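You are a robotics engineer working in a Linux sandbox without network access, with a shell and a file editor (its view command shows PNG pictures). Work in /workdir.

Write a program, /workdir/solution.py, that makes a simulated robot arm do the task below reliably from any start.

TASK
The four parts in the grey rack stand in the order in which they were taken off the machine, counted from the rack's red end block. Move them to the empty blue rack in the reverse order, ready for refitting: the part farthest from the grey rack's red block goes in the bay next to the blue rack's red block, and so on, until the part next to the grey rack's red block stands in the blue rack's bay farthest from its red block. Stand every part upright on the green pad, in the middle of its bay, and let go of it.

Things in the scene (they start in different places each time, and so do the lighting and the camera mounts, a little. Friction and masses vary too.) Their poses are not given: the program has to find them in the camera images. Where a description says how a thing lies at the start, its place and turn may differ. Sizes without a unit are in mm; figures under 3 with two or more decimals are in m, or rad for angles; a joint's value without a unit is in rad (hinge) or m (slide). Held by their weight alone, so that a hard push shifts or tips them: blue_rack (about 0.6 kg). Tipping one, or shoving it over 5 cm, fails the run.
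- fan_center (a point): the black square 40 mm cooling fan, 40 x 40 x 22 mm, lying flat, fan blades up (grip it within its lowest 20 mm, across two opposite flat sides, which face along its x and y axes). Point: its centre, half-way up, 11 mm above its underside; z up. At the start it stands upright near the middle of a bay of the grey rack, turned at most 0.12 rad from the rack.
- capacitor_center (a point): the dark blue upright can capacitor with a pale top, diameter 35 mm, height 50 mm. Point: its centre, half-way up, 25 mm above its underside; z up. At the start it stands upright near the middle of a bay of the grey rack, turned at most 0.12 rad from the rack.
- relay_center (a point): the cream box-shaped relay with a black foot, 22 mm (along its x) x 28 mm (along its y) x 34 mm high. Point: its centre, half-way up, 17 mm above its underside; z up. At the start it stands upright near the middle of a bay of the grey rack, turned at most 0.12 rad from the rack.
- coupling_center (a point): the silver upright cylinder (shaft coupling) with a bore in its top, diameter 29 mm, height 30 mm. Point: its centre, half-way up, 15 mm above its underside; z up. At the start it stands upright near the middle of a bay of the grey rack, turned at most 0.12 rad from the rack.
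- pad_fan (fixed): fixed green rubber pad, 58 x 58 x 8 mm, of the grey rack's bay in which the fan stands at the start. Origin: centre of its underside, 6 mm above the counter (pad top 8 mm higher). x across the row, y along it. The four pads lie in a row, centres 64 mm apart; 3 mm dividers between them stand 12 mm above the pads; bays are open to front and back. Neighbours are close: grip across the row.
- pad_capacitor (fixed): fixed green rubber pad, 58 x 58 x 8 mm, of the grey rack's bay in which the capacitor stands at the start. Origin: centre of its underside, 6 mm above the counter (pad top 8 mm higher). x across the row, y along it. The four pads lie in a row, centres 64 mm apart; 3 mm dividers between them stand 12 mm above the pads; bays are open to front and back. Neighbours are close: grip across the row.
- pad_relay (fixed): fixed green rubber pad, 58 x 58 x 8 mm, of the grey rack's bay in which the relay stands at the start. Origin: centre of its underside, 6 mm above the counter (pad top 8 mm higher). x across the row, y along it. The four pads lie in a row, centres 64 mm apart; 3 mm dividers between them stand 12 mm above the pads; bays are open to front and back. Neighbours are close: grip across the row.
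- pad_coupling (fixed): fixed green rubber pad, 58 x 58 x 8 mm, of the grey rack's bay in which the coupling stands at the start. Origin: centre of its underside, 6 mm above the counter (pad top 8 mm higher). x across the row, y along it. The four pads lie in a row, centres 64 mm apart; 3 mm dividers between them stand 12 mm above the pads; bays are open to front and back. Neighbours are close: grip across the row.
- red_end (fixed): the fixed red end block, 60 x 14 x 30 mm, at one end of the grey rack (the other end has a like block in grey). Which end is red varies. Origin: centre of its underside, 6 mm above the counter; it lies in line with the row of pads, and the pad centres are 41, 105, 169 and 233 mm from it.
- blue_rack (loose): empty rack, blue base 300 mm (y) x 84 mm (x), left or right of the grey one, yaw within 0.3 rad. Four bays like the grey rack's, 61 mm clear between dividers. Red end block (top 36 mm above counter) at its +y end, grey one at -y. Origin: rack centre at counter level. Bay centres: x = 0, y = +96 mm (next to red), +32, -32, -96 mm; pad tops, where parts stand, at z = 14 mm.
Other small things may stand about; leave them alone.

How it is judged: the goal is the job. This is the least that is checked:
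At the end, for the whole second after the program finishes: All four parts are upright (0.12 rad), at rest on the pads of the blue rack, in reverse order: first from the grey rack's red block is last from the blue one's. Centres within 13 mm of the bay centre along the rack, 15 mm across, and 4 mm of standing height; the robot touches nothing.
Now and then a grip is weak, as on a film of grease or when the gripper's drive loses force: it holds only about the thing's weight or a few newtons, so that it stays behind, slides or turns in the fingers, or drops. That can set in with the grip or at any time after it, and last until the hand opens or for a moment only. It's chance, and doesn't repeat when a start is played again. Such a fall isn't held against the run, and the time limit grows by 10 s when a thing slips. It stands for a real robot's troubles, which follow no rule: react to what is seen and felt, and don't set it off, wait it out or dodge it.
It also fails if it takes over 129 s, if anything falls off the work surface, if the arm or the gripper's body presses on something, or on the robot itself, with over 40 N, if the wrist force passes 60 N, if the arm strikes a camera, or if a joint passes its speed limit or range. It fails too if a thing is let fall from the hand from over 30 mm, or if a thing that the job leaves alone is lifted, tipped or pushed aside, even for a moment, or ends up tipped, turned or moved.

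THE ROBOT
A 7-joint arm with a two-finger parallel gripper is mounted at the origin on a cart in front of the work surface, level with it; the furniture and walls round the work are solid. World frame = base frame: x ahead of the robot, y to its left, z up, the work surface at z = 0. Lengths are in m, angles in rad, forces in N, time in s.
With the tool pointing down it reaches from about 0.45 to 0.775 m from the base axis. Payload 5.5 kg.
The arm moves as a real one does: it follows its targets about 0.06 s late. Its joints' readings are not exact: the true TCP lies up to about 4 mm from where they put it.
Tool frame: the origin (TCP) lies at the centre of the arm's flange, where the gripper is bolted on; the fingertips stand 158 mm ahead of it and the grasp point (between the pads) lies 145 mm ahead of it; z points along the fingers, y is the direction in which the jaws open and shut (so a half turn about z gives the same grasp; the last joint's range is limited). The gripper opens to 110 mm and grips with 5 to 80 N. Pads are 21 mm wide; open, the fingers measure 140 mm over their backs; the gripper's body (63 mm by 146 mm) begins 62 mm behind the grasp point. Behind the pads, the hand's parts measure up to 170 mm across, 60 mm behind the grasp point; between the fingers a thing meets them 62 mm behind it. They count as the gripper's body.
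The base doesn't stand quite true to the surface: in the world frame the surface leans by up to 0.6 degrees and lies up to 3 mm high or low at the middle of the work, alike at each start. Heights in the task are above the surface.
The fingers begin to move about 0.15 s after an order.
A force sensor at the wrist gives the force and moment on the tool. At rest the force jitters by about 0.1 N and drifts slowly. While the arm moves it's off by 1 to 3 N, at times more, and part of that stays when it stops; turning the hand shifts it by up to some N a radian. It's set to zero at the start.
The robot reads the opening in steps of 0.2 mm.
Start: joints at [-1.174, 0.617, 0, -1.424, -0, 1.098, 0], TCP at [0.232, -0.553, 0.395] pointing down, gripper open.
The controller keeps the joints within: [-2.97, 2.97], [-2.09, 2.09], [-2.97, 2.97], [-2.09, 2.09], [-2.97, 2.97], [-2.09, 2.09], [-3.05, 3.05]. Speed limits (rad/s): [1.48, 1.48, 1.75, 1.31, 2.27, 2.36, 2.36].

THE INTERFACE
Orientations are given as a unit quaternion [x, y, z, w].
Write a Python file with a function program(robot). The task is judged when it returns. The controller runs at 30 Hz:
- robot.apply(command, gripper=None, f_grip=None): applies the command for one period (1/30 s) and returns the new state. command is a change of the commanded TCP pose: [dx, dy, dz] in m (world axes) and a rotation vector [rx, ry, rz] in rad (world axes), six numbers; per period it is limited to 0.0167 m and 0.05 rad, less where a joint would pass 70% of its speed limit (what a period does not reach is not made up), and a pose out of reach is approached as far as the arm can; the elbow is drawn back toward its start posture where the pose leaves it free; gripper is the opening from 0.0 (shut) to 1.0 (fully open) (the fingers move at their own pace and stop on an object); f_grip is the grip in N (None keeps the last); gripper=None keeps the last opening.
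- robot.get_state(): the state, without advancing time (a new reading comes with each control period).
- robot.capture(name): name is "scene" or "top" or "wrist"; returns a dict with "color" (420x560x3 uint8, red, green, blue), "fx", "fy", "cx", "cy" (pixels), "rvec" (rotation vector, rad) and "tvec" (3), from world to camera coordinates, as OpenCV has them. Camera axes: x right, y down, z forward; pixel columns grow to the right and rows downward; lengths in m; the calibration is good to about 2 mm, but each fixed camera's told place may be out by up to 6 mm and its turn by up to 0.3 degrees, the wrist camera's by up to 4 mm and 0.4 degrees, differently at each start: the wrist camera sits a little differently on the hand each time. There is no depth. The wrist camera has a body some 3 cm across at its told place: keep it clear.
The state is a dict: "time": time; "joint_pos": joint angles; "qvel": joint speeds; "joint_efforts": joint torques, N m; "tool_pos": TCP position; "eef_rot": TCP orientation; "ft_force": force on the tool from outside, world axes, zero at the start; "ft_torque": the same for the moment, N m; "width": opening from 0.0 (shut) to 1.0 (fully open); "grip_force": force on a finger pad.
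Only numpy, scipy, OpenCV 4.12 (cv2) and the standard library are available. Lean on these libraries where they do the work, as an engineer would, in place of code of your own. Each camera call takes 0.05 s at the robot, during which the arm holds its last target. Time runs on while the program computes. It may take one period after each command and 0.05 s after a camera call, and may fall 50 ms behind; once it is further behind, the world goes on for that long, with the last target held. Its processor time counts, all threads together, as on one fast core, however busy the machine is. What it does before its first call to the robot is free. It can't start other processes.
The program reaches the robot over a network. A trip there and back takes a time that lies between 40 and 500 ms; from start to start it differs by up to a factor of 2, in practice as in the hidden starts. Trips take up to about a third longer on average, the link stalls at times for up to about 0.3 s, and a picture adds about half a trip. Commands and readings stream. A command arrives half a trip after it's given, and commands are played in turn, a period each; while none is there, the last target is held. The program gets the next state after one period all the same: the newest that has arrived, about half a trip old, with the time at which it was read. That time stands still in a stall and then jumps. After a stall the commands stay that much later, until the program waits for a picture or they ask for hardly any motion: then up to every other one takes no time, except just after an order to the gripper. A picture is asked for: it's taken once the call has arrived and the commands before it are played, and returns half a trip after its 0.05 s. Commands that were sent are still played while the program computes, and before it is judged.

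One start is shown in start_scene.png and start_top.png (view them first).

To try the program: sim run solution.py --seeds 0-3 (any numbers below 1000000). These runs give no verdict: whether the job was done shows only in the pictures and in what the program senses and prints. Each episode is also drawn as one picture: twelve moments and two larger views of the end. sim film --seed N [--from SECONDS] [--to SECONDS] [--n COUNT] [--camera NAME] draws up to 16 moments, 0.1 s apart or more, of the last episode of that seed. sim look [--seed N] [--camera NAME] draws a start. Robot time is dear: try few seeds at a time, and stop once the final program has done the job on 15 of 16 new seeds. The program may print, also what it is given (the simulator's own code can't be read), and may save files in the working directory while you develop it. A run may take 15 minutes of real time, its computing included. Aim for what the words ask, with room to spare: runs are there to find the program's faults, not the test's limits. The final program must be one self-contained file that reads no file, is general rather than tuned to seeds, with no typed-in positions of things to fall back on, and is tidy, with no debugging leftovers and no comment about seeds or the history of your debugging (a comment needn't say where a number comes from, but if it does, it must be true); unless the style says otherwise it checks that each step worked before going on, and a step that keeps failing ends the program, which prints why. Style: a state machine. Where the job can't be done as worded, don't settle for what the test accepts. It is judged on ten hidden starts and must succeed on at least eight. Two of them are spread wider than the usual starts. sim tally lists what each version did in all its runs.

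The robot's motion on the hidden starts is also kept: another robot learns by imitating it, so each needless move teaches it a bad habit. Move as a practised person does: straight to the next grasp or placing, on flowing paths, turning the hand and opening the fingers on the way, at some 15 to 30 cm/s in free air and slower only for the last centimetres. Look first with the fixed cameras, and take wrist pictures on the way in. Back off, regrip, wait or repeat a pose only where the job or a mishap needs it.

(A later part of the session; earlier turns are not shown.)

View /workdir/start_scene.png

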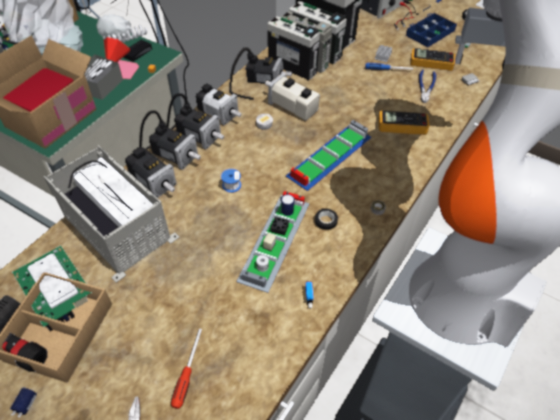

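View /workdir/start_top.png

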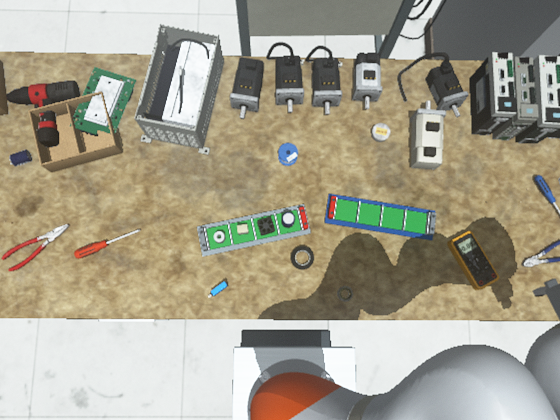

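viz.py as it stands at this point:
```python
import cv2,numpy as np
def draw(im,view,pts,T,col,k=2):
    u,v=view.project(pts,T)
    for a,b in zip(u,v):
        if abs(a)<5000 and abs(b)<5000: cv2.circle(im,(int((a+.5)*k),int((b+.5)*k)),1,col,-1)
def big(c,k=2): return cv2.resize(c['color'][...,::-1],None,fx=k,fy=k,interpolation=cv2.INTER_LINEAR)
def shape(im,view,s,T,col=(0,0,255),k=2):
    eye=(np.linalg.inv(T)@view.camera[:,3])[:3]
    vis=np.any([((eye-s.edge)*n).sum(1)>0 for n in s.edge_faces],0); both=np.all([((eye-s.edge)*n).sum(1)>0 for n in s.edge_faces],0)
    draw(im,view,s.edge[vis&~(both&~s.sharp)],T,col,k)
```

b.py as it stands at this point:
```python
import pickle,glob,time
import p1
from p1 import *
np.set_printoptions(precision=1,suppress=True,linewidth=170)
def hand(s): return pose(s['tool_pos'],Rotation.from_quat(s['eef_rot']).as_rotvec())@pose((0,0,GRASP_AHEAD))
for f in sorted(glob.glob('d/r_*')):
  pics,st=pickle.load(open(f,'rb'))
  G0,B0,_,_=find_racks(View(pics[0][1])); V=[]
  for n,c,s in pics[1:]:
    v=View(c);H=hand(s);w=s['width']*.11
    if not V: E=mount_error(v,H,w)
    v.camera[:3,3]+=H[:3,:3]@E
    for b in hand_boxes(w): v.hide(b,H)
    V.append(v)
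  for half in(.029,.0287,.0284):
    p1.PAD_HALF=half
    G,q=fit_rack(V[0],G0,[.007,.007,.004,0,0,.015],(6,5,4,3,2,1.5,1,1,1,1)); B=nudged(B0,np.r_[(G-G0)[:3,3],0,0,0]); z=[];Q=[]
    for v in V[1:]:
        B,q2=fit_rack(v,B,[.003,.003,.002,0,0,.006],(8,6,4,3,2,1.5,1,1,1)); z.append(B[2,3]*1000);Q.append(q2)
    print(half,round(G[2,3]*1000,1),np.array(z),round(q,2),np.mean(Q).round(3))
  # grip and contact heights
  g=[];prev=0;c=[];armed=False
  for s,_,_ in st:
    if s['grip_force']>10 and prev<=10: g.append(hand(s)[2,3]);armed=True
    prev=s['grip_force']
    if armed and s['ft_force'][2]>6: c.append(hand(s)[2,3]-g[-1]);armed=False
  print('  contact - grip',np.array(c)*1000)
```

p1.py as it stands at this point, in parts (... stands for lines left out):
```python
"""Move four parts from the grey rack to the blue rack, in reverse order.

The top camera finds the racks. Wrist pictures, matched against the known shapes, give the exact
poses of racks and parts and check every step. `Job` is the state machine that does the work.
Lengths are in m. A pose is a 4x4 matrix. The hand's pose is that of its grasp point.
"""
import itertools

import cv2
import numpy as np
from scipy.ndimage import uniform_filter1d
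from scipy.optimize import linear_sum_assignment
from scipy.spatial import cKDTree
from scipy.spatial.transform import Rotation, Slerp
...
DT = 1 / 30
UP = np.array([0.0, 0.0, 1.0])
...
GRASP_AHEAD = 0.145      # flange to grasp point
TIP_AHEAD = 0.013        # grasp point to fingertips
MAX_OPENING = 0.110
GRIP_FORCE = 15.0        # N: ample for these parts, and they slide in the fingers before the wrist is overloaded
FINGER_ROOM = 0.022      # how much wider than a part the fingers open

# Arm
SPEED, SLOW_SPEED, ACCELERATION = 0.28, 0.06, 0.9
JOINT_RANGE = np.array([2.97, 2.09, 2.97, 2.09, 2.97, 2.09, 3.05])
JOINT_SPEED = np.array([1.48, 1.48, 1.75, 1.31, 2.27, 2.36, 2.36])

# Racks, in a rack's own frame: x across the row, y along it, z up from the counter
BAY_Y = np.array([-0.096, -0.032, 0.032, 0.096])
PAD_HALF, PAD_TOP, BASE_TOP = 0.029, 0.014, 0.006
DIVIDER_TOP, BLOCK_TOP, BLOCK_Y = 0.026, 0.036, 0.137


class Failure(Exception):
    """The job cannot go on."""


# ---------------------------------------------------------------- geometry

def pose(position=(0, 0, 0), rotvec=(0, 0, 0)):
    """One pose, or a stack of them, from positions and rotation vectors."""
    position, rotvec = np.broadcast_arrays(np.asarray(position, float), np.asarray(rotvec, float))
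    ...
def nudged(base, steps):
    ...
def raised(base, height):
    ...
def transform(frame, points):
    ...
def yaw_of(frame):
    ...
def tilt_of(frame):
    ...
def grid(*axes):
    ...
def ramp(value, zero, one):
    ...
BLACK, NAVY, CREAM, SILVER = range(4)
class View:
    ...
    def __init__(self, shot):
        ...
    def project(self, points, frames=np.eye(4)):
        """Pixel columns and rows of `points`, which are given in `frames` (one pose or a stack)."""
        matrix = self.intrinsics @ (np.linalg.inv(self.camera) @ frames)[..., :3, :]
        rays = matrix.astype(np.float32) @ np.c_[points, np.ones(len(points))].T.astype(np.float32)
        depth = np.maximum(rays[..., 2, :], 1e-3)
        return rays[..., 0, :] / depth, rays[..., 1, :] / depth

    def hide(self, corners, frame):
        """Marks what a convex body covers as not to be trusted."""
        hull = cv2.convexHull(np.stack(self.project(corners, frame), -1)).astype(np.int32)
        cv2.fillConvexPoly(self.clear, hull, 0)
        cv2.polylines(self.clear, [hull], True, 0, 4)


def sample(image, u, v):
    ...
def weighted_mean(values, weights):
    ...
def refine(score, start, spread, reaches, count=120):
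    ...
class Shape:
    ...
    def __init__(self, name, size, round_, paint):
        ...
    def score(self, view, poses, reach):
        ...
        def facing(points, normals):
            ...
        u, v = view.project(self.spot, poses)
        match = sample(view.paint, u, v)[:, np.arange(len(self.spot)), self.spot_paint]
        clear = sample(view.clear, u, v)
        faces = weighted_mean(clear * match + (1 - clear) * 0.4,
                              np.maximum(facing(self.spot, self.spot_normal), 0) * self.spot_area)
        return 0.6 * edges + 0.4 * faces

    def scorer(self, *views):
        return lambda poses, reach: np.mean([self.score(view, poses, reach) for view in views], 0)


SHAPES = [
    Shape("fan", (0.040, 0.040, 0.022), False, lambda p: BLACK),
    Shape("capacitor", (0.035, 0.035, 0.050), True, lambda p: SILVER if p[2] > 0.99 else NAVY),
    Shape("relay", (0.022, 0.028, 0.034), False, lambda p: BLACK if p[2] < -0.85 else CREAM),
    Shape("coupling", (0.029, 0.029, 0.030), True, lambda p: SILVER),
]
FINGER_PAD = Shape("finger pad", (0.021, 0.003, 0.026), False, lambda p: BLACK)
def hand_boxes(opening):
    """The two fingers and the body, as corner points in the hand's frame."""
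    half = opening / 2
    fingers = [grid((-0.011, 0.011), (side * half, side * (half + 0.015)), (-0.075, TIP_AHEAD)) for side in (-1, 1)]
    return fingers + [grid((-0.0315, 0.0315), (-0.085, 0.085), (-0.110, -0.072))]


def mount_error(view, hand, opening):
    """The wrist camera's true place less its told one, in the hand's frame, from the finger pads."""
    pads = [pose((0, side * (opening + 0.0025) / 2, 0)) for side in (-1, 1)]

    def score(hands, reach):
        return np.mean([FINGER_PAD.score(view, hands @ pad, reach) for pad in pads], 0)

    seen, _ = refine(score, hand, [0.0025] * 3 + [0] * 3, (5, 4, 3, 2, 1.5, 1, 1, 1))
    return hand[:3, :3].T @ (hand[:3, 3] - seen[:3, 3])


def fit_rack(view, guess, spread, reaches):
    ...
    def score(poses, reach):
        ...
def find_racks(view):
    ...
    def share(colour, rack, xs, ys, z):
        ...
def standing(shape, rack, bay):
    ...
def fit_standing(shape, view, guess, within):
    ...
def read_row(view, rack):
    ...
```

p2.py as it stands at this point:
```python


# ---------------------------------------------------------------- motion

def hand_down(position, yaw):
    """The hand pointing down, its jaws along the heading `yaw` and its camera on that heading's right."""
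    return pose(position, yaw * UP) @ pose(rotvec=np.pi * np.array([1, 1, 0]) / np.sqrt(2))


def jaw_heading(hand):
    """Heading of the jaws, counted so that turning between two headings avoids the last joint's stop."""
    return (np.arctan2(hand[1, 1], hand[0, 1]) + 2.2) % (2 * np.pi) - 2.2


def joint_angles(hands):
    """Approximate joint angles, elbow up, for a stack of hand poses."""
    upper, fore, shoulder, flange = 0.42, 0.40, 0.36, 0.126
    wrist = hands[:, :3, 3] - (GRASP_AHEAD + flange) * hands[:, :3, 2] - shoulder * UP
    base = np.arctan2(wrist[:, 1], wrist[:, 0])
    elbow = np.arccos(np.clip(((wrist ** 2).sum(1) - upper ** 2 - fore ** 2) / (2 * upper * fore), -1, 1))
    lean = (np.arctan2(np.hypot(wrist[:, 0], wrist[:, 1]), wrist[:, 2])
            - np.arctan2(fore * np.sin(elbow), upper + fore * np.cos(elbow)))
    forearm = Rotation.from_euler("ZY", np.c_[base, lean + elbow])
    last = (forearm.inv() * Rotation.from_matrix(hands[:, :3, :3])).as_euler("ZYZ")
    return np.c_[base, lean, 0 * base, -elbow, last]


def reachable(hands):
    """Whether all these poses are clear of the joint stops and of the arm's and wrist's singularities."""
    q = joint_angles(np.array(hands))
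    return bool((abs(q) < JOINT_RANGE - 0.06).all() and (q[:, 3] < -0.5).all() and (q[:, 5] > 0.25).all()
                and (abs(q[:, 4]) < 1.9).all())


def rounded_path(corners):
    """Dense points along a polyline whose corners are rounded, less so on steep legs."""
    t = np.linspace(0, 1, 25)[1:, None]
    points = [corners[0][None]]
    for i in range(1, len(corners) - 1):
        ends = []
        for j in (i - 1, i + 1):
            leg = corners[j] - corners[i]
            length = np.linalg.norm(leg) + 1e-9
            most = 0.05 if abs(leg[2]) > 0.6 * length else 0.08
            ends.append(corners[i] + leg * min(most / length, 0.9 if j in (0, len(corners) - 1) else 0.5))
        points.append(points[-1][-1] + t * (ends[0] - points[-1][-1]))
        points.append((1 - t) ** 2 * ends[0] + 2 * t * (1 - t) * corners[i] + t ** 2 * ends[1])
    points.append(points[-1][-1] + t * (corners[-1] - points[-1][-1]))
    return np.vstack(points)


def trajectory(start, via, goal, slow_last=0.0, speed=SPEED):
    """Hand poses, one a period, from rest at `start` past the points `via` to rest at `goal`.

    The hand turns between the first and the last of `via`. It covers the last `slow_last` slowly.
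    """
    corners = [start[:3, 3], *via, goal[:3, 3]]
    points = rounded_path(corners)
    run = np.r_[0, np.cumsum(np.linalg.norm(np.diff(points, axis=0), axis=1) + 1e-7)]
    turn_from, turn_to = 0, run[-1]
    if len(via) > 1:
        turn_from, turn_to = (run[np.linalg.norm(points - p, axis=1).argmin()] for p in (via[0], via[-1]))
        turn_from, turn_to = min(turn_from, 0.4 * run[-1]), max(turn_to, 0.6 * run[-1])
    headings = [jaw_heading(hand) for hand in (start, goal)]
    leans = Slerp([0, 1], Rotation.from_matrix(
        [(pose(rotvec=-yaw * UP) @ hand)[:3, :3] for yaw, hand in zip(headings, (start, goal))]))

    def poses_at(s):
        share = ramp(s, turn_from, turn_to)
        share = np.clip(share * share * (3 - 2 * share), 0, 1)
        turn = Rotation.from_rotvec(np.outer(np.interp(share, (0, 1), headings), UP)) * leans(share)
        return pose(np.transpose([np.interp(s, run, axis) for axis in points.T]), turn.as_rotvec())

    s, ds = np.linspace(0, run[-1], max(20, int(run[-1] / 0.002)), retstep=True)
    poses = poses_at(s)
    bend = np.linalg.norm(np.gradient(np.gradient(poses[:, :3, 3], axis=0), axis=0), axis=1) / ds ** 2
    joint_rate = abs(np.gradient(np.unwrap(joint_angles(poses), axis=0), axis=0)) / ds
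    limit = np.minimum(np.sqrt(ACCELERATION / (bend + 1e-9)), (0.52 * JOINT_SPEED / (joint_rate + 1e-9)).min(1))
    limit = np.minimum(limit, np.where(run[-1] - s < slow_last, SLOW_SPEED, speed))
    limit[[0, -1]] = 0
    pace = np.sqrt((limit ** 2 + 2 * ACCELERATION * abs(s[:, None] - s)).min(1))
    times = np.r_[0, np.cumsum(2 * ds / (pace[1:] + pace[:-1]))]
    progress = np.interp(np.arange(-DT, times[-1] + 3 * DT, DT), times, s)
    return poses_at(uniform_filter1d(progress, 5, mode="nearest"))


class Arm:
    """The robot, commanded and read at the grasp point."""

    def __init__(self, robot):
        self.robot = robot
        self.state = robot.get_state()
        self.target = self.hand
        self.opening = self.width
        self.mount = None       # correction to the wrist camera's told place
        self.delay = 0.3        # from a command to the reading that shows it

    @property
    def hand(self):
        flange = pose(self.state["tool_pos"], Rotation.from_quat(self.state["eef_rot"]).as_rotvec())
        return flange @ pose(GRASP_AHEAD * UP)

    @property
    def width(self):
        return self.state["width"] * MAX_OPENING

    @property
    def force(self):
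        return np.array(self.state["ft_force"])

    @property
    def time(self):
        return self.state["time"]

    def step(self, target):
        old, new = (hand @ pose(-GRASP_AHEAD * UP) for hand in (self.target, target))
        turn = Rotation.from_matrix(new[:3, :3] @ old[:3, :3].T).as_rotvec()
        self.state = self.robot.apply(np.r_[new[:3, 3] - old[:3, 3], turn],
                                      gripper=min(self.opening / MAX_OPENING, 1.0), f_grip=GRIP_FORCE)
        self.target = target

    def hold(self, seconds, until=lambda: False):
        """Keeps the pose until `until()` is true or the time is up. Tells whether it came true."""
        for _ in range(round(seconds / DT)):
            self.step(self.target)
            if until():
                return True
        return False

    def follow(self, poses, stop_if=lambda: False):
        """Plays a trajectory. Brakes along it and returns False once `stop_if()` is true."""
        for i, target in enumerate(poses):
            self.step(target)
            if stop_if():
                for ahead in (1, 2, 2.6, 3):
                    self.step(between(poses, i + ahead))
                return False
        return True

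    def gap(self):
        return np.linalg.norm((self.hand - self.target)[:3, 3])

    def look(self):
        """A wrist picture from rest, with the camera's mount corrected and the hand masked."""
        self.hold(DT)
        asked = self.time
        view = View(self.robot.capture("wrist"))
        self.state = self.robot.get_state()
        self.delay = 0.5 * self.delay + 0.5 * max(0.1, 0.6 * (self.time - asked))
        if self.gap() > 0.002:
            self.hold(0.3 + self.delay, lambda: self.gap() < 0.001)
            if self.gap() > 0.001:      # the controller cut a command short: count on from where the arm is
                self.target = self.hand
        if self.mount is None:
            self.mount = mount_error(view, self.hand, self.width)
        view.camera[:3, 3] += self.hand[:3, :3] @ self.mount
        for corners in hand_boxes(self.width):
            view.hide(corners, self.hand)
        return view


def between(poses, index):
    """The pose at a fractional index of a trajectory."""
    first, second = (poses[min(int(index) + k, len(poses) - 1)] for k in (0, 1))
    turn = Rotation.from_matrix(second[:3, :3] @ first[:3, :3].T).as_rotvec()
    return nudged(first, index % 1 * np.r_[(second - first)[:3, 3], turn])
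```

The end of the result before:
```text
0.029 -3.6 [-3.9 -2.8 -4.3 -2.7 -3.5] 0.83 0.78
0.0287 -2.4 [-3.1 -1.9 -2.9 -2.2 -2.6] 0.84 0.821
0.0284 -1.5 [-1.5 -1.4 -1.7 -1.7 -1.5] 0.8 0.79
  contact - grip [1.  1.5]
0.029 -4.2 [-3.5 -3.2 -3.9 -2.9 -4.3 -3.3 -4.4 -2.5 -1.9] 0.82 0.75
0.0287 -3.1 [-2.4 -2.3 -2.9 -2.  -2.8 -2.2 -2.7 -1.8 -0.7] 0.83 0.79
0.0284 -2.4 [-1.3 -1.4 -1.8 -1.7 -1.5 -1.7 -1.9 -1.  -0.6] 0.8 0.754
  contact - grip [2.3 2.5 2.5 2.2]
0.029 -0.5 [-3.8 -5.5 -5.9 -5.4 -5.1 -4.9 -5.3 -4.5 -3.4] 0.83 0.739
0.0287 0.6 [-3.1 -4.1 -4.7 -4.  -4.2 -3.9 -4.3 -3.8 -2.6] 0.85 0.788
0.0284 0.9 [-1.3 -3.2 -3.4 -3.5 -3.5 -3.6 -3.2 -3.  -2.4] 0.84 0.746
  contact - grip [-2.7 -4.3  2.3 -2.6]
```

```bash
cd /workdir; python3 - <<'E'
s=open('p1.py').read()
s=s.replace("PAD_HALF, PAD_TOP, BASE_TOP = 0.029, 0.014, 0.006\n","PAD_HALF = 0.0285        # as a pad shows in pictures\nPAD_TOP, BASE_TOP = 0.014, 0.006\n")
s=s.replace('''

class Failure''','''
# Job
HOVER = 0.022            # height above its place at which a carried part is looked at
HEADROOM = 0.025         # kept above whatever the hand passes over
LOOK_HEIGHT = 0.16       # of the grasp point, when looking for one part
MAX_LEAN = 0.82          # of the hand, when it rights a fallen part
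GOOD_FIT = 0.62          # the least score at which a shape counts as seen
MAX_TRIES = 6


class Failure''')
s=s.replace('''    def hide(self''','''    def shows(self, shape, where):
        """Whether nearly all of a shape at this pose would be in plain sight."""
        return sample(self.clear, *self.project(shape.spot, where[None])).mean() > 0.9

    def hide(self''')
s=s.replace('''    def scorer(self''','''    def extent(self, direction):
        """How far the shape reaches from its centre along directions given in its own frame."""
        return (direction @ self.corners.T).max(-1)

    def scorer(self''')
s+='''

def fit_held(shape, view, hand, held):
    """A part's pose in the hand, the quality of the fit, and whether it has moved from `held`."""
    def score(poses, reach):
        return shape.score(view, hand @ poses, reach)

    same, same_quality = refine(score, held, [0.0015, 0, 0, 0, 0.01, 0], (3, 2, 1.5, 1), 60)
    if same_quality > 0.78:
        return same, same_quality, False
    # Between the fingers it can slide along x and z and turn about y.
    tries = nudged(held, grid(np.linspace(-0.012, 0.012, 7), [0], np.linspace(-0.003, 0.033, 10),
                              [0], np.linspace(-1.5, 1.5, 17), [0]))
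    fits = [refine(score, tries[i], [0.002, 0, 0.002, 0, 0.1, 0], (3, 2, 1.5, 1, 1), 60)
            for i in np.argsort(-score(tries, 4))[:4]]
    moved, quality = max(fits, key=lambda fit: fit[1])
    if quality < same_quality + 0.05:
        return same, same_quality, False
    return moved, quality, True


def resting_turns(shape):
    """The ways a shape can rest on a flat surface: standing, on its head, or on a side."""
    headings = np.linspace(0, 2 * np.pi, 20, endpoint=False)
    flat = headings[:1] if shape.round else headings[:10]
    ways = [((0, 0, 0), flat), ((np.pi, 0, 0), flat), ((np.pi / 2, 0, 0), headings)]
    if shape.size[0] != shape.size[1]:
        ways.append(((0, np.pi / 2, 0), headings))
    return np.concatenate([pose(rotvec=np.outer(yaws, UP)) @ pose(rotvec=tip) for tip, yaws in ways])


def fit_loose(shape, views, guess):
    """A part's pose, free in all six coordinates, and the quality of the fit."""
    return refine(shape.scorer(*views), guess, [0.003, 0.003, 0.004, 0.2, 0.2, 0.2], (4, 3, 3, 2, 2, 1.5, 1, 1))


def blade_contrast(view, fan):
    """How clearly the fan's seven blades show on its +z face; None if that face is not in sight."""
    sight = transform(np.linalg.inv(fan), view.camera[:3, 3])
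    if sight[2] - 0.011 < 0.25 * np.linalg.norm(sight):
        return None
    angle, radius = grid(np.linspace(0, 2 * np.pi, 56, endpoint=False), (0.011, 0.013, 0.015)).T
    ring = np.c_[radius * np.cos(angle), radius * np.sin(angle), np.full(len(angle), 0.011)]
    tone = sample(view.tone, *view.project(ring, fan[None]))[0, :, 0]
    return abs(np.mean(tone * np.exp(7j * angle)))


def right_way_round(shape, views, where):
    """`where` or the same pose end for end, whichever the pictures bear out."""
    ways = np.array([where, where @ pose(rotvec=(np.pi, 0, 0))])
    if shape.name == "fan":
        seen = [[blade_contrast(view, way) for view in views] for way in ways]
        evidence = [max([c for c in contrasts if c is not None], default=0.12) for contrasts in seen]
    elif shape.name == "coupling":      # its two ends look alike
        evidence = ways[:, 2, 2]
    else:
        evidence = shape.scorer(*views)(ways, 1.5)
    return ways[np.argmax(evidence)]
'''
open('p1.py','w').write(s)

s=open('p2.py').read()
old=s[s.index("    def follow("):s.index("    def gap(")]
new='''    def follow(self, poses, opening=None, brake_if=lambda: False):
        """Plays a trajectory, changing the opening near its top. Tells whether it got to the end.

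        It brakes along the path once `brake_if()` is true, and backs off upward after a bump.
        """
        heights = poses[:, 2, 3]
        top = np.argmax(heights > heights.max() - 0.005)
        at_rest = self.force
        for i, target in enumerate(poses):
            if i == top and opening is not None:
                self.opening = opening
            self.step(target)
            if np.linalg.norm(self.force - at_rest) > BUMP_FORCE and i > 8:
                for rise in trajectory(self.target, [], raised(self.hand, 0.008))[2:]:
                    self.step(rise)
                return False
            if brake_if():
                for ahead in (0.8, 1.4, 1.8, 2.0):
                    self.step(between(poses, i + ahead))
                return False
        return True

'''
s=s.replace(old,new)
open('p2.py','w').write(s)
s=open('p1.py').read()
s=s.replace("JOINT_RANGE =","TOUCH_FORCE, BUMP_FORCE = 4.0, 14.0      # N\nJOINT_RANGE =",1)
open('p1.py','w').write(s)
E
cat > p3.py <<'E'


# ---------------------------------------------------------------- the bench, and where the hand fits

class Part:
    """A part, the blue bay it belongs in, and where it was last known to be."""

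    def __init__(self, shape, where, bay):
        self.shape, self.name, self.bay = shape, shape.name, bay
        self.pose = where
        self.sure = True        # False when it may have moved since it was seen
        self.placed = False


def rack_top(x, y):
    """Height of a rack at points given in its own frame."""
    x, y = abs(x), abs(y)
    divider = (abs((y + 0.032) % 0.064 - 0.032) < 0.0021) & (y < 0.131)
    return np.select([(x > 0.0421) | (y > 0.1501), x > 0.0331, abs(y - BLOCK_Y) < 0.0081, divider, x < 0.0301],
                     [0, BASE_TOP, BLOCK_TOP, DIVIDER_TOP, PAD_TOP], BASE_TOP)


class Bench:
    """What is known to stand on the counter: racks, parts, and other things."""

    def __init__(self, grey, blue, parts, top):
        self.grey, self.blue, self.parts = grey, blue, parts
        plan = grid(np.linspace(-0.042, 0.042, 15), np.arange(-0.148, 0.149, 0.004))
        self.rack_points = np.c_[plan, rack_top(*plan.T)]
        # Whatever is neither counter nor rack in the top picture is a thing to keep away from.
        x, y = np.mgrid[0.25:0.95:0.005, -0.8:0.8:0.005]
        cells = np.c_[x.ravel(), y.ravel(), np.full(x.size, self.level)]
        u, v = (pixels.reshape(x.shape) for pixels in top.project(cells))
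        other = sample(1 - top.wood, u, v) > 0.7
        for rack in (grey, blue):
            local = abs(transform(np.linalg.inv(rack), cells))
            other &= ((local[:, 0] > 0.052) | (local[:, 1] > 0.162)).reshape(x.shape)
        other = cv2.morphologyEx(other.astype(np.uint8), cv2.MORPH_OPEN, np.ones((2, 2), np.uint8), anchor=(0, 0))
        _, labels, stats, _ = cv2.connectedComponentsWithStats(other)
        large = stats[labels.ravel(), cv2.CC_STAT_AREA] > 250
        cells[:, 2] += np.where(large, 0.09, 0.04)      # heights are not seen: guessed from the size
        self.things = cells[other.ravel() > 0]
        self.thing_finder = cKDTree(self.things[:, :2])

    @property
    def level(self):
        return (self.grey[2, 3] + self.blue[2, 3]) / 2

    def ground(self, points):
        """Height of the counter or the rack under each point."""
        local = [transform(np.linalg.inv(rack), points) for rack in (self.grey, self.blue)]
        heights = [rack[2, 3] + rack_top(p[..., 0], p[..., 1]) for rack, p in zip((self.grey, self.blue), local)]
        return np.where(np.linalg.norm(local[0], axis=-1) < np.linalg.norm(local[1], axis=-1), *heights)

    def obstacles(self, but):
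        """Points on top of everything but one part."""
        parts = [transform(part.pose, np.r_[part.shape.edge, part.shape.spot]) for part in self.parts if part is not but]
        return np.vstack([self.things, transform(self.grey, self.rack_points),
                          transform(self.blue, self.rack_points), *parts])

    def clearance(self, hand, opening, obstacles):
        """Least distance from the hand, its camera and the wrist to the counter and the obstacles."""
        boxes = np.array(hand_boxes(opening)[:2] + HAND_BULK)
        near = obstacles[np.linalg.norm(obstacles - hand[:3, 3], axis=1) < 0.22]
        local = transform(np.linalg.inv(hand), near)[:, None]
        outside = np.maximum(boxes.min(1) - local, local - boxes.max(1)).max(2)
        return min(outside.min(initial=1), transform(hand, boxes)[..., 2].min() - self.level)

    def route(self, start, goal, part, held=None):
        """Points to pass between two hand poses: straight up, across with headroom, straight down."""
        line = np.linspace(start[:2, 3], goal[:2, 3], 40)
        lean = max(np.pi - tilt_of(hand) for hand in (start, goal))
        obstacles = self.obstacles(part if held is not None else None)
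        below = obstacles[cKDTree(line).query(obstacles[:, :2])[0] < 0.045 + 0.16 * np.sin(lean), 2]
        hanging = hand_boxes(0)[0] if held is None else np.r_[hand_boxes(0)[0], transform(held, part.shape.corners)]
        hang = max(-(hanging @ hand[2, :3]).min() for hand in (start, goal))
        height = max(below.max(initial=self.level) + HEADROOM + hang, goal[2, 3] + (0.02 if held is None else 0.01))
        if start[2, 3] < height - 0.003:
            return [np.r_[start[:2, 3], height], np.r_[goal[:2, 3], height]]
        return [np.r_[goal[:2, 3], max(height, goal[2, 3] + 0.3 * (start[2, 3] - goal[2, 3]))]]

    def grasp(self, part):
        """The best hand pose to take a part with, and the part's width between the jaws.

        A standing part is taken from above, across the row. A fallen one is taken with the hand
        leaning towards its top, so that leaning the other way stands it up.
        """
        shape, (axes, centre) = part.shape, np.split(part.pose[:3], [3], axis=1)
        centre, top = centre.ravel(), axes[:, 2]
        usual = yaw_of(min(self.grey, self.blue, key=lambda rack: np.linalg.norm(rack[:3, 3] - centre)))
        if not shape.round:
            jaws = list(axes.T)
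        elif abs(top[2]) > 0.99:
            jaws = [np.array([np.cos(a), np.sin(a), 0]) for a in usual + np.linspace(0, np.pi, 12, endpoint=False)]
        else:
            jaws = [np.cross(top, UP) / np.linalg.norm(np.cross(top, UP)), top]
        options = []
        for jaw, side, lean, lift in itertools.product(jaws, (1, -1), np.linspace(-0.8, 0.8, 9), (0, 0.004, 0.008)):
            if abs(jaw[2]) > 0.6:
                continue
            y = side * jaw
            x = np.cross(UP, y) / np.linalg.norm(np.cross(UP, y))
            hand = np.eye(4)
            hand[:3, :3] = np.c_[x, y, np.cross(x, y)] @ pose(rotvec=(0, lean, 0))[:3, :3]
            skew = np.arccos(np.clip(-hand[:3, 2] @ top, -1, 1))        # the hand's lean once the part stands
            # The fingertips must clear the ground both here and where the part is stood up.
            point = centre.copy()
            if skew < MAX_LEAN:
                point += max(0.003, tip_drop(skew) + 0.004 - shape.size[2] / 2) * top
            floor = centre[2] - shape.extent(axes[2])
            point[2] = max(point[2], floor + tip_drop(lean) + 0.0039) + lift
            hand[:3, 3] = point
            cost = (abs(lean) + skew + 2 * (skew > MAX_LEAN) * (1 + skew) + 60 * lift
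                    + 0.3 * abs(jaw_heading(hand) - usual))
            options.append((cost, hand, 2 * shape.extent(jaw @ axes)))
        obstacles = self.obstacles(part)
        options.sort(key=lambda option: option[0])
        for room, least in ((FINGER_ROOM, 0.0025), (FINGER_ROOM / 2, 0.001)):
            for _, hand, width in options:
                if self.clearance(hand, width + room, obstacles) > least and reachable([hand, raised(hand, 0.08)]):
                    return hand, width, width + room
        raise Failure(f"there is no room to grip the {part.name} where it lies")

    def set_down(self, part, held, hand):
        """The hand pose that sets a held part down, and whether that is in its bay.

        If the part cannot be stood in its bay from this grip, it goes on a free spot of the counter,
        as nearly upright as the hand can turn it, to be taken again from there.
        """
        shape, back = part.shape, -held[2, :3]      # back: towards the wrist, in the part's frame
        ups = [UP, -UP]
        if shape.round:
            ups.append(np.r_[back[:2], 0] / (np.linalg.norm(back[:2]) + 1e-9))
        else:
            ups += [*np.eye(3)[:2], *-np.eye(3)[:2]]
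        up = max(ups, key=lambda u: (u @ back > np.cos(MAX_LEAN + 0.05), u[2], u @ back))
        lean = pose(rotvec=Rotation.align_vectors([-UP], [held[:3, :3] @ up])[0].as_rotvec())
        obstacles = self.obstacles(part)
        opening = 2 * shape.extent(held[1, :3]) + FINGER_ROOM

        def hand_for(spot, heading):
            goal = hand_down(spot + shape.extent(up) * UP, heading) @ lean
            goal[:3, 3] -= goal[:3, :3] @ held[:3, 3]
            return goal

        def fits(goal):
            return self.clearance(goal, opening, obstacles) > 0 and reachable([goal, raised(goal, 0.08)])

        if up[2] == 1:
            pad = transform(self.blue, (0, BAY_Y[part.bay], PAD_TOP))
            goals = [hand_for(pad, yaw_of(self.blue) + turn) for turn in (0, np.pi)]
            for goal in sorted(goals, key=lambda goal: abs(jaw_heading(goal) - jaw_heading(hand))):
                if fits(goal):
                    return goal, True
        spots = grid(np.arange(0.40, 0.70, 0.015), np.arange(-0.45, 0.45, 0.015), [0])
        spots = spots[cKDTree(obstacles[:, :2]).query(spots[:, :2])[0] > 0.055]
        spots[:, 2] = self.ground(spots)
        heading = np.pi / 2 if abs(held[1, 2]) > 0.7 else 0.0       # leaves a lying part along y
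        for spot in sorted(spots, key=lambda spot: np.linalg.norm(spot - hand[:3, 3])):
            if 0.5 < np.linalg.norm(spot[:2]) < 0.7 and fits(hand_for(spot, heading)):
                return hand_for(spot, heading), False
        raise Failure(f"there is no free spot to set the {part.name} down on")

    def confirm(self, part, view):
        """Whether the picture shows a part standing about where it is thought to; updates its pose."""
        where, quality = fit_standing(part.shape, view, part.pose, 0.0025)
        part.sure = quality > GOOD_FIT and tilt_of(right_way_round(part.shape, [view], where)) < 0.1
        if part.sure:
            part.pose = where
        offset = (np.linalg.inv(standing(part.shape, self.blue, part.bay)) @ part.pose)[:3, 3]
        part.placed = part.sure and np.linalg.norm(offset) < 0.007
        return part.sure

    def search(self, part, view):
        """Likely poses of a part that may lie anywhere in the picture, best first, with their scores."""
        shape, eye = part.shape, view.camera[:3, 3]
        for other in self.parts:
            if other is not part and other.sure:
                view.hide(other.shape.corners, other.pose)
        # Patches of the part's colour where there was only counter, pad or blue base.
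        x, y = np.mgrid[-0.33:0.33:0.004, -0.25:0.35:0.004] + eye[:2, None, None]
        cells = np.c_[x.ravel(), y.ravel(), np.full(x.size, self.level + 0.02)]
        u, v = (pixels.reshape(x.shape) for pixels in view.project(cells))
        paint = np.bincount(shape.spot_paint).argmax()
        patches = sample(view.paint, u, v)[..., paint] * sample(view.clear, u, v)
        known = self.thing_finder.query(cells[:, :2], distance_upper_bound=0.012)[0] < 1
        if paint == SILVER:
            known |= (self.ground(cells) > self.level + 0.02) | (
                abs(rack_top(*transform(np.linalg.inv(self.grey), cells)[:, :2].T) - BASE_TOP) < 1e-4)
        patches = cv2.GaussianBlur(patches * ~known.reshape(x.shape), (0, 0), 2.5)
        peaks = np.flatnonzero((patches == cv2.dilate(patches, np.ones((7, 7)))) & (patches > 0.2))

        turns, shifts = resting_turns(shape), np.linspace(-0.009, 0.009, 5)
        turns = np.repeat(turns, len(shifts) ** 2, 0)
        fits = []
        for peak in cells[sorted(peaks, key=lambda i: -patches.flat[i])[:5]]:
            tries = turns.copy()
            heights = min(self.ground(peak), self.level + PAD_TOP + 0.003) + shape.extent(tries[:, 2, :3])
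            tries[:, :3, 3] = (eye + np.outer((heights - eye[2]) / (peak[2] - eye[2]), peak - eye)
                               + np.resize(grid(shifts, shifts, [0]), (len(tries), 3)))
            scores = shape.score(view, tries, 3.5).reshape(-1, len(shifts) ** 2)
            for turn in np.argsort(-scores.max(1))[:4]:
                fits.append((scores[turn].max(), tries[turn * scores.shape[1] + scores[turn].argmax()]))
        fits = [fit_loose(shape, [view], guess) for _, guess in sorted(fits, key=lambda fit: -fit[0])[:6]]
        return sorted([fit for fit in fits if self.thing_finder.query(fit[0][:2, 3])[0] > 0.008],
                      key=lambda fit: -fit[1])


def tip_drop(lean):
    """How far a fingertip's lowest corner is below the grasp point when the hand leans."""
    return TIP_AHEAD * np.cos(lean) + 0.011 * abs(np.sin(lean))


def within_reach(point):
    """The point, moved along its radius into the ring in which the hand can point down."""
    radius = np.linalg.norm(point[:2])
    return np.r_[point[:2] * np.clip(radius, 0.47, 0.70) / radius, point[2]]


# ---------------------------------------------------------------- the state machine

class Job:
    """Each state is a method that does one step, checks it, and returns the next state.

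    survey -> read -> choose -> reach -> grip -> carry -> check_hold -> lower -> release -> choose
    ... -> finish. After a mishap the way leads through locate (and search) back to choose.
    """

    def __init__(self, robot):
        self.arm = Arm(robot)
        self.failures = collections.Counter()
        self.top = self.racks = self.bench = None
        self.part = None            # the part being moved
        self.width = None           # its width between the jaws
        self.room = None            # the opening that clears it
        self.held = None            # its pose in the hand
        self.origin = None          # its pose before it was lifted
        self.goal = None            # the hand pose that sets it down
        self.in_bay = False         # whether that is in its bay
        self.slipped = False        # whether it has moved in the fingers
        self.touch_offset = None    # felt height of contact less the height seen
        self.lookouts = []          # places to search from

    def run(self):
        state = self.survey
        while state:
            state = state()

    def retry(self, why, state):
        """Reports a failed step and goes on with `state`, unless this step keeps failing."""
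        print(f"{self.arm.time:.1f} s: {why}")
        self.failures[why] += 1
        if self.failures[why] >= MAX_TRIES:
            raise Failure(f"{why}, {MAX_TRIES} times")
        return state

    def hand_empty(self):
        return self.arm.width < 0.6 * min(self.part.shape.size)

    def grip_weak(self):
        return self.arm.state["grip_force"] < 0.6 * GRIP_FORCE

    def look_from(self, point):
        """Takes the open hand to a point, pointing down, and returns a wrist picture."""
        arm = self.arm
        goal = hand_down(within_reach(point), np.clip(jaw_heading(arm.target), -0.4, 0.4))
        start = arm.target
        via = [] if start[2, 3] > 0.11 else [np.r_[start[:2, 3], min(goal[2, 3], 0.13)]]
        arm.follow(trajectory(start, via, goal, turn_after=0.4 * bool(via)), opening=0.09)
        return arm.look()

    def survey(self):
        """Finds both racks with the top camera."""
        self.top = View(self.arm.robot.capture("top"))
        self.racks = find_racks(self.top)
        return self.read if self.racks else self.retry("the top camera does not show both racks", self.survey)

    def read(self):
        """Looks at the grey rack on the way in: which part stands where."""
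        arm, (rough, blue, grey_red, blue_red) = self.arm, self.racks
        vantage = hand_down(transform(rough, (0, -0.05, 0.215)), yaw_of(rough))
        arm.follow(trajectory(arm.target, [], raised(vantage, 0.02 * sum(self.failures.values()))), opening=0.07)
        view = arm.look()
        grey, quality = fit_rack(view, rough, [0.007, 0.007, 0.004, 0, 0, 0.015], (6, 5, 4, 3, 2, 1.5, 1, 1, 1, 1))
        row = read_row(view, grey)
        if quality < 0.5 or min(fit for _, _, fit in row) < GOOD_FIT - 0.1:
            return self.retry("the parts in the grey rack cannot be made out", self.read)
        parts = [Part(shape, where, 3 - bay if grey_red == blue_red else bay) for bay, (shape, where, _) in enumerate(row)]
        print("from the grey rack's red block:", ", ".join(part.name for part in parts[::-grey_red]))
        # The top camera's error is about the same at both racks.
        shift = np.r_[(grey - rough)[:3, 3], 0, 0, 0]
        self.top.camera = nudged(self.top.camera, shift)
        parts.sort(key=lambda part: np.linalg.norm((part.pose - blue)[:3, 3]))
        self.bench = Bench(grey, nudged(blue, shift), parts, self.top)
        return self.choose

    def choose(self):
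        """Takes up the next part: first any in doubt, then a stray one, then the nearest to the blue rack."""
        waiting = [part for part in self.bench.parts if not (part.placed and part.sure)]
        if not waiting:
            return self.finish
        self.part = min(waiting, key=lambda part: (part is not self.part, part.sure))
        return self.reach if self.part.sure else self.locate

    def reach(self):
        """Brings the open fingers round the part."""
        arm, part = self.arm, self.part
        grasp, self.width, self.room = self.bench.grasp(part)
        via = self.bench.route(arm.target, grasp, part)
        if not arm.follow(trajectory(arm.target, via, grasp, slow_last=0.015), opening=self.room):
            part.sure = False
            return self.retry(f"the hand bumped on its way to the {part.name}", self.locate)
        return self.grip

    def grip(self):
        """Closes the fingers and checks width and force."""
        arm, part = self.arm, self.part
        arm.opening = 0.0
        arm.hold(1.5 + arm.delay, lambda: arm.state["grip_force"] > 2 or self.hand_empty())
        if self.grip_weak():
            arm.hold(0.2 + arm.delay, lambda: not self.grip_weak())
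        missed = abs(arm.width - self.width) > 0.004
        if missed or self.grip_weak():
            arm.opening = self.room
            arm.hold(1.0 + arm.delay, lambda: arm.width > self.room - 0.004)
            part.sure = not missed
            return self.retry(f"the grip on the {part.name} did not take", self.locate if missed else self.grip)
        self.origin, self.slipped = part.pose, False
        self.held = np.linalg.inv(arm.target) @ part.pose
        self.held[1, 3] = 0         # the jaws centre it
        part.placed = False
        self.goal, self.in_bay = self.bench.set_down(part, self.held, arm.target)
        return self.carry

    def carry(self):
        """Takes the part to just above its place, feeling for its loss on the way."""
        arm = self.arm
        hover = raised(self.goal, HOVER)
        path = trajectory(arm.target, self.bench.route(arm.target, hover, self.part, self.held), hover)
        arm.follow(path, brake_if=lambda: self.hand_empty() or (self.grip_weak() and self.over_origin()))
        return self.lost if self.hand_empty() else self.check_hold

    def over_origin(self):
        return np.linalg.norm((self.arm.target @ self.held - self.origin)[:2, 3]) < 0.008

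    def check_hold(self):
        """Looks at the part in the fingers and at the bay below, and corrects the goal."""
        arm, part, bench = self.arm, self.part, self.bench
        view = arm.look()
        if self.hand_empty():
            return self.lost
        self.held, quality, moved = fit_held(part.shape, view, arm.hand, self.held)
        if moved:
            self.slipped = True
            print(f"{arm.time:.1f} s: the {part.name} has moved in the fingers")
        view.hide(part.shape.corners, arm.hand @ self.held)
        blue, quality = fit_rack(view, bench.blue, [0.003, 0.003, 0.002, 0, 0, 0.006], (8, 6, 4, 3, 2, 1.5, 1, 1, 1))
        if quality > 0.45:
            bench.blue = blue
        self.goal, self.in_bay = bench.set_down(part, self.held, arm.target)
        away = np.linalg.norm((self.goal - arm.target)[:2, 3]) > 0.025
        if away and self.grip_weak() and self.over_origin():
            self.goal, self.in_bay = self.origin @ np.linalg.inv(self.held), False
            return self.retry(f"the grip on the {part.name} went weak", self.lower)
        if away or np.trace(self.goal[:3, :3].T @ arm.target[:3, :3]) < 1 + 2 * np.cos(0.3):
            return self.retry(f"the {part.name} has not got to its place yet", self.carry)
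        return self.lower

    def lower(self):
        """Sets the part down until the wrist feels it."""
        arm, part = self.arm, self.part
        exact = self.in_bay and not self.slipped and tilt_of(self.goal) > 3.0 and tilt_of(self.origin) < 0.01
        doubt = 0.005 if not exact else 0.003 if self.touch_offset is None else 0.0012
        goal = raised(self.goal, (self.touch_offset or 0) * exact)
        start = raised(goal, doubt)
        lowest = goal[2, 3] - min(doubt + 0.001, max(0.0, self.bench.clearance(goal, self.width, self.bench.obstacles(part))))
        at_rest = arm.force[2]

        def touching():
            return arm.force[2] - at_rest > TOUCH_FORCE

        sideways = np.linalg.norm((start - arm.target)[:2, 3]) > 0.002 and arm.target[2, 3] > start[2, 3] + 0.012
        via = [raised(start, 0.01)[:3, 3]] if sideways else []
        arrived = arm.follow(trajectory(arm.target, via, start, slow_last=0.01)[:-2], brake_if=self.hand_empty)
        creep = np.clip(0.001 / arm.delay, 0.003, 0.006) * DT
        while arrived and arm.target[2, 3] > lowest and not touching() and not self.hand_empty():
            arm.step(raised(arm.target, -creep))
        if self.hand_empty():
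            return self.lost
        if not arrived:
            return self.retry(f"the {part.name} met something early", self.check_hold)
        if touching():
            if exact:
                self.touch_offset = arm.hand[2, 3] - self.goal[2, 3]
            arm.step(raised(arm.target, np.clip(arm.hand[2, 3] - arm.target[2, 3], 0, 0.002)))
        return self.release

    def release(self):
        """Opens the fingers and sees that the part stands."""
        arm, part = self.arm, self.part
        arm.opening = self.room
        arm.hold(0.27)
        view = arm.look()
        if arm.width < self.room - 0.005 and not arm.hold(1.5, lambda: arm.width > self.room - 0.005):
            return self.retry("the fingers do not open", self.release)
        part.pose = self.goal @ self.held
        if self.bench.confirm(part, view) and (part.placed or not self.in_bay):
            if part.placed:
                print(f"{arm.time:.1f} s: the {part.name} stands in its bay")
            return self.choose
        return self.retry(f"the {part.name} is not yet standing in its bay", self.choose)

    def lost(self):
        """The fingers have closed on nothing: the part stayed behind or fell."""
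        part = self.part
        below = self.arm.hand[:3, 3]
        if np.linalg.norm((below - self.origin[:3, 3])[:2]) > 0.02:
            part.pose = pose(np.r_[below[:2], self.bench.ground(below) + part.shape.size[2] / 2])
        for other in self.bench.parts:
            other.sure &= other is not part and np.linalg.norm((other.pose[:3, 3] - below)[:2]) > 0.1
        return self.retry(f"the {part.name} slipped out of the fingers", self.locate)

    def locate(self):
        """Looks from above at a part whose pose is in doubt, and at its neighbours."""
        part, bench = self.part, self.bench
        view = self.look_from(np.r_[part.pose[:2, 3], LOOK_HEIGHT])
        self.review(view)
        if part.sure:
            return self.choose
        fits = bench.search(part, view)
        if not fits or fits[0][1] < GOOD_FIT:
            x, y = part.pose[:2, 3]
            self.lookouts = [np.array([x, np.clip(y + dy, -0.45, 0.45), 0.3]) for dy in (0, -0.25, 0.25)]
            return self.retry(f"the {part.name} is not where it was expected", self.search)
        part.pose = fits[0][0]
        if not view.shows(part.shape, part.pose) or np.linalg.norm((part.pose - self.arm.hand)[:2, 3]) > 0.15:
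            return self.retry(f"the {part.name} is not in plain sight", self.locate)
        if tilt_of(right_way_round(part.shape, [view], part.pose)) < 0.2:
            upright = right_way_round(part.shape, [view], part.pose)
            part.pose = pose(np.r_[upright[:2, 3], bench.ground(upright[:3, 3]) + part.shape.size[2] / 2],
                             yaw_of(upright) * UP)
            if bench.confirm(part, view) and part.shape.score(view, part.pose[None], 1)[0] > fits[0][1] - 0.03:
                return self.choose
        # It has fallen over or leans on something: a second picture, towards one of its ends, fixes its pose.
        part.placed = False
        ahead, across = self.arm.target[:3, 0], self.arm.target[:3, 1]
        axis = fits[0][0][:3, 2] * [1, 1, 0]
        axis = axis / np.linalg.norm(axis) if np.linalg.norm(axis) > 0.5 else across
        axis = axis * np.copysign(1, axis @ ahead)
        eye = fits[0][0][:3, 3] - 0.11 * axis - 0.05 * (axis @ ahead) * np.copysign(1, axis @ across) * across
        views = [view, self.look_from(np.r_[(eye + 0.06 * ahead)[:2], 0.125])]
        where, quality = max((fit_loose(part.shape, views, guess) for guess, _ in fits[:4]), key=lambda fit: fit[1])
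        part.pose = right_way_round(part.shape, views, where)
        part.sure = quality > GOOD_FIT
        return self.choose if part.sure else self.retry(f"the pose of the {part.name} is unclear", self.locate)

    def search(self):
        """Looks over the counter from higher up for a part that has rolled away."""
        if not self.lookouts:
            raise Failure(f"the {self.part.name} cannot be found")
        fits = self.bench.search(self.part, self.look_from(self.lookouts.pop(0)))
        if not fits or fits[0][1] < GOOD_FIT:
            return self.search
        self.part.pose = fits[0][0]
        return self.locate

    def review(self, view):
        """Checks the blue rack and every standing part that a picture shows."""
        bench = self.bench
        blue, quality = fit_rack(view, bench.blue, [0.003, 0.003, 0, 0, 0, 0.015], (6, 4, 3, 2, 1.5, 1, 1))
        if quality > 0.6:
            bench.blue = blue
        for part in bench.parts:
            if tilt_of(part.pose) < 0.1 and view.shows(part.shape, part.pose):
                bench.confirm(part, view)

    def finish(self):
        """Lifts the hand clear and takes a last look."""
        arm = self.arm
        self.review(self.look_from(np.r_[arm.target[:2, 3], LOOK_HEIGHT]))
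        if all(part.placed for part in self.bench.parts):
            print(f"{arm.time:.1f} s: done")
            return None
        return self.retry("the last look shows a part out of place", self.choose)


def program(robot):
    try:
        Job(robot).run()
    except Failure as failure:
        print("giving up:", failure)
E
python3 - <<'E'
s=open('p1.py').read()
s=s.replace("import itertools","import collections\nimport itertools")
s=s.replace('''def mount_error(''','''# The body, the wrist camera and the wrist, for keeping clear of things.
HAND_BULK = [grid((-0.032, 0.032), (-0.085, 0.085), (-0.16, -0.060)),
             grid((-0.096, 0), (-0.02, 0.02), (-0.145, -0.105)),
             grid((-0.07, 0.07), (-0.07, 0.07), (-0.33, -0.16))]


def mount_error(''')
open('p1.py','w').write(s)
s=open('p2.py').read()
s=s.replace("slow_last=0.0, speed=SPEED):","slow_last=0.0, turn_after=0.0):").replace("SLOW_SPEED, speed))","SLOW_SPEED, SPEED))")
s=s.replace("    turn_from, turn_to = 0, run[-1]\n","    turn_from, turn_to = turn_after * run[-1], run[-1]\n")
s=s.replace('''    The hand turns between the first and the last of `via`. It covers the last `slow_last` slowly.''','''    The hand turns between the first and the last of `via`, or else after the share `turn_after` of
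    the way. It covers the last `slow_last` slowly.''')
open('p2.py','w').write(s)
E
cat > b.py <<'E'
import pickle,glob,time,copy
exec(open('p1.py').read()+open('p2.py').read()+open('p3.py').read())
import viz
np.set_printoptions(precision=1,suppress=True,linewidth=170)
def hand(s): return pose(s['tool_pos'],Rotation.from_quat(s['eef_rot']).as_rotvec())@pose((0,0,GRASP_AHEAD))
for f in sorted(glob.glob('d/r_*')):
  pics,st=pickle.load(open(f,'rb'))
  top=View(pics[0][1]);G0,B0,gr,br=find_racks(top); V=[]
  for n,c,s in pics[1:]:
    v=View(c);H=hand(s);w=s['width']*.11
    if not V: E=mount_error(v,H,w)
    v.camera[:3,3]+=H[:3,:3]@E
    for b in hand_boxes(w): v.hide(b,H)
    V.append((v,H,w))
  G,q=fit_rack(V[0][0],G0,[.007,.007,.004,0,0,.015],(6,5,4,3,2,1.5,1,1,1,1))
  row=read_row(V[0][0],G); parts=[Part(s,T,i) for i,(s,T,q) in enumerate(row)]; parts.sort(key=lambda p: np.linalg.norm((p.pose-B0)[:3,3]))
  t=time.time();b=Bench(G,B0,parts,top);print('bench',time.time()-t,len(b.things))
  for p,(v,H,w) in zip(parts,V[1::2]):
    t=time.time(); g,wd,room=b.grasp(p); held=np.linalg.inv(g)@p.pose; t1=time.time(); goal,ib=b.set_down(p,held,g); t2=time.time(); tr=trajectory(g,b.route(g,goal,p,held),goal); t3=time.time()
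    print(p.name,held[:3,3]*1000,round(wd,4),round(jaw_heading(g)-yaw_of(G),2),ib,tr[:,2,3].max().round(3),np.diff([t,t1,t2,t3])*1000)
    sc=lambda P,r:p.shape.score(v,H@P,r)
    t=time.time();h,q,m=fit_held(p.shape,v,H,held); print('    held',(h-held)[:3,3]*1000,round(q,2),m,round(time.time()-t,2),end=' | ')
    h,q=refine(sc,held,[.002,0,.003,0,.1,0],(3,2,1.5,1,1,1)); print((h-held)[:3,3]*1000,np.degrees(tilt_of(h)-np.pi).round(1),round(q,2),end=' | wrong:')
    for d in ([0,0,.004,0,0,0],[0,0,.008,0,0,0],[0,0,0,0,.15,0],[0,0,0,0,-.3,0]):
        h,q,m=fit_held(p.shape,v,H,nudged(held,-np.array(d))); print(round(q,2),m,((h-held)[[0,2],3]*1000),end=' ')
    print()
E
python3 b.py
```

```text
bench 0.007736682891845703 9789
coupling [0. 0. 3.] 0.0293 0.0 True 0.082 [68.2  2.3  5.6]
    held [-3.1  0.   0. ] 0.75 False 0.04 | [-1.4  0.   2.6] -0.7 0.77 | wrong:0.77 True [0.2 5. ] 0.77 True [0.2 5. ] 0.77 True [0.9 6.1] 0.77 True [0.5 5.5] 
relay [-0.  0.  3.] 0.022 0.08 True 0.087 [13.6  1.7  5.3]
    held [ 5.9  0.  10.4] 0.72 True 0.05 | [0.3 0.  3. ] -1.2 0.7 | wrong:0.72 True [ 5.9 10.4] 0.72 True [ 5.9 10.4] 0.73 True [5.2 9.7] 0.72 True [4.9 9.5] 
fan [-0.  0.  6.] 0.04 0.04 True 0.104 [16.   2.1  5.7]
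    held [11.9  0.   0.5] 0.42 True 0.05 | [ 3.3  0.  -3.2] -8.8 0.36 | wrong:0.42 True [11.9  0.5] 0.42 True [11.9  0.5] 0.39 True [ 8.  -3.7] 0.42 True [12.   0.8] 
bench 0.00769805908203125 9783
capacitor [-0.  0.  3.] 0.0354 -0.0 True 0.089 [86.5  2.   5.9]
    held [3.4 0.  7.7] 0.76 True 0.05 | [0.8 0.  4. ] -0.5 0.76 | wrong:0.76 True [3.4 7.7] 0.76 True [3.4 7.7] 0.77 True [3.  7.1] 0.76 True [3.1 7.2] 
coupling [ 0. -0.  3.] 0.0293 -0.0 True 0.104 [85.7  2.   6. ]
    held [-1.1  0.   0. ] 0.76 False 0.04 | [1.2 0.  3.3] -3.0 0.77 | wrong:0.77 True [0.6 2.5] 0.77 True [0.6 2.5] 0.77 True [3.4 6.4] 0.77 True [3.3 6.2] 
relay [0. 0. 3.] 0.022 0.01 True 0.106 [15.9  2.1  5.9]
    held [5.1 0.  6.5] 0.69 True 0.05 | [2.6 0.  5.2] -2.6 0.66 | wrong:0.69 True [5.1 6.5] 0.69 True [5.1 6.5] 0.7 True [ 8.1 33.1] 0.69 True [4.8 6. ] 
fan [ 0. -0.  6.] 0.04 -0.01 True 0.103 [16.2  2.   5.8]
    held [3.2 0.  7.6] 0.76 True 0.05 | [2.7 0.  6.7] -0.3 0.75 | wrong:0.76 True [3.2 7.6] 0.76 True [3.2 7.6] 0.76 True [3.3 7.5] 0.74 True [2.4 7.2] 
bench 0.007179737091064453 9680
capacitor [0. 0. 3.] 0.0354 0.0 True 0.09 [85.9  1.9  5.5]
    held [4.8 0.  9.3] 0.79 True 0.05 | [2.6 0.  6.2] -0.4 0.77 | wrong:0.79 True [4.8 9.3] 0.79 True [4.8 9.3] 0.79 True [4.7 9.1] 0.79 True [4.6 9. ] 
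fan [0. 0. 6.] 0.04 0.07 True 0.107 [15.3  1.7  5.1]
    held [-3.2  0.  23.2] 0.74 True 0.04 | [1.4 0.  7.1] -7.5 0.74 | wrong:0.77 True [ 2.3 10.3] 0.77 True [ 2.3 10.3] 0.76 True [2.6 9.3] 0.73 True [-3.8 24.5] 
coupling [0. 0. 3.] 0.0293 0.0 True 0.108 [72.8  1.9  4.8]
    held [-0.6  0.   6.6] 0.78 True 0.04 | [-1.2  0.   5.5] -1.9 0.78 | wrong:0.78 True [-0.6  6.6] 0.78 True [-0.6  6.6] 0.78 True [-0.3  7.2] 0.77 True [ 3.5 12.7] 
relay [ 0. -0.  3.] 0.022 0.0 True 0.09 [12.2  1.7  4.4]
    held [-1.9  0.   0. ] 0.67 False 0.04 | [1.  0.  4.8] -1.6 0.72 | wrong:0.65 False [-3.7 -4. ] 0.69 True [ 3.8 20.7] 0.69 True [ 3.2 20.8] 0.69 True [ 7.5 22. ]
```

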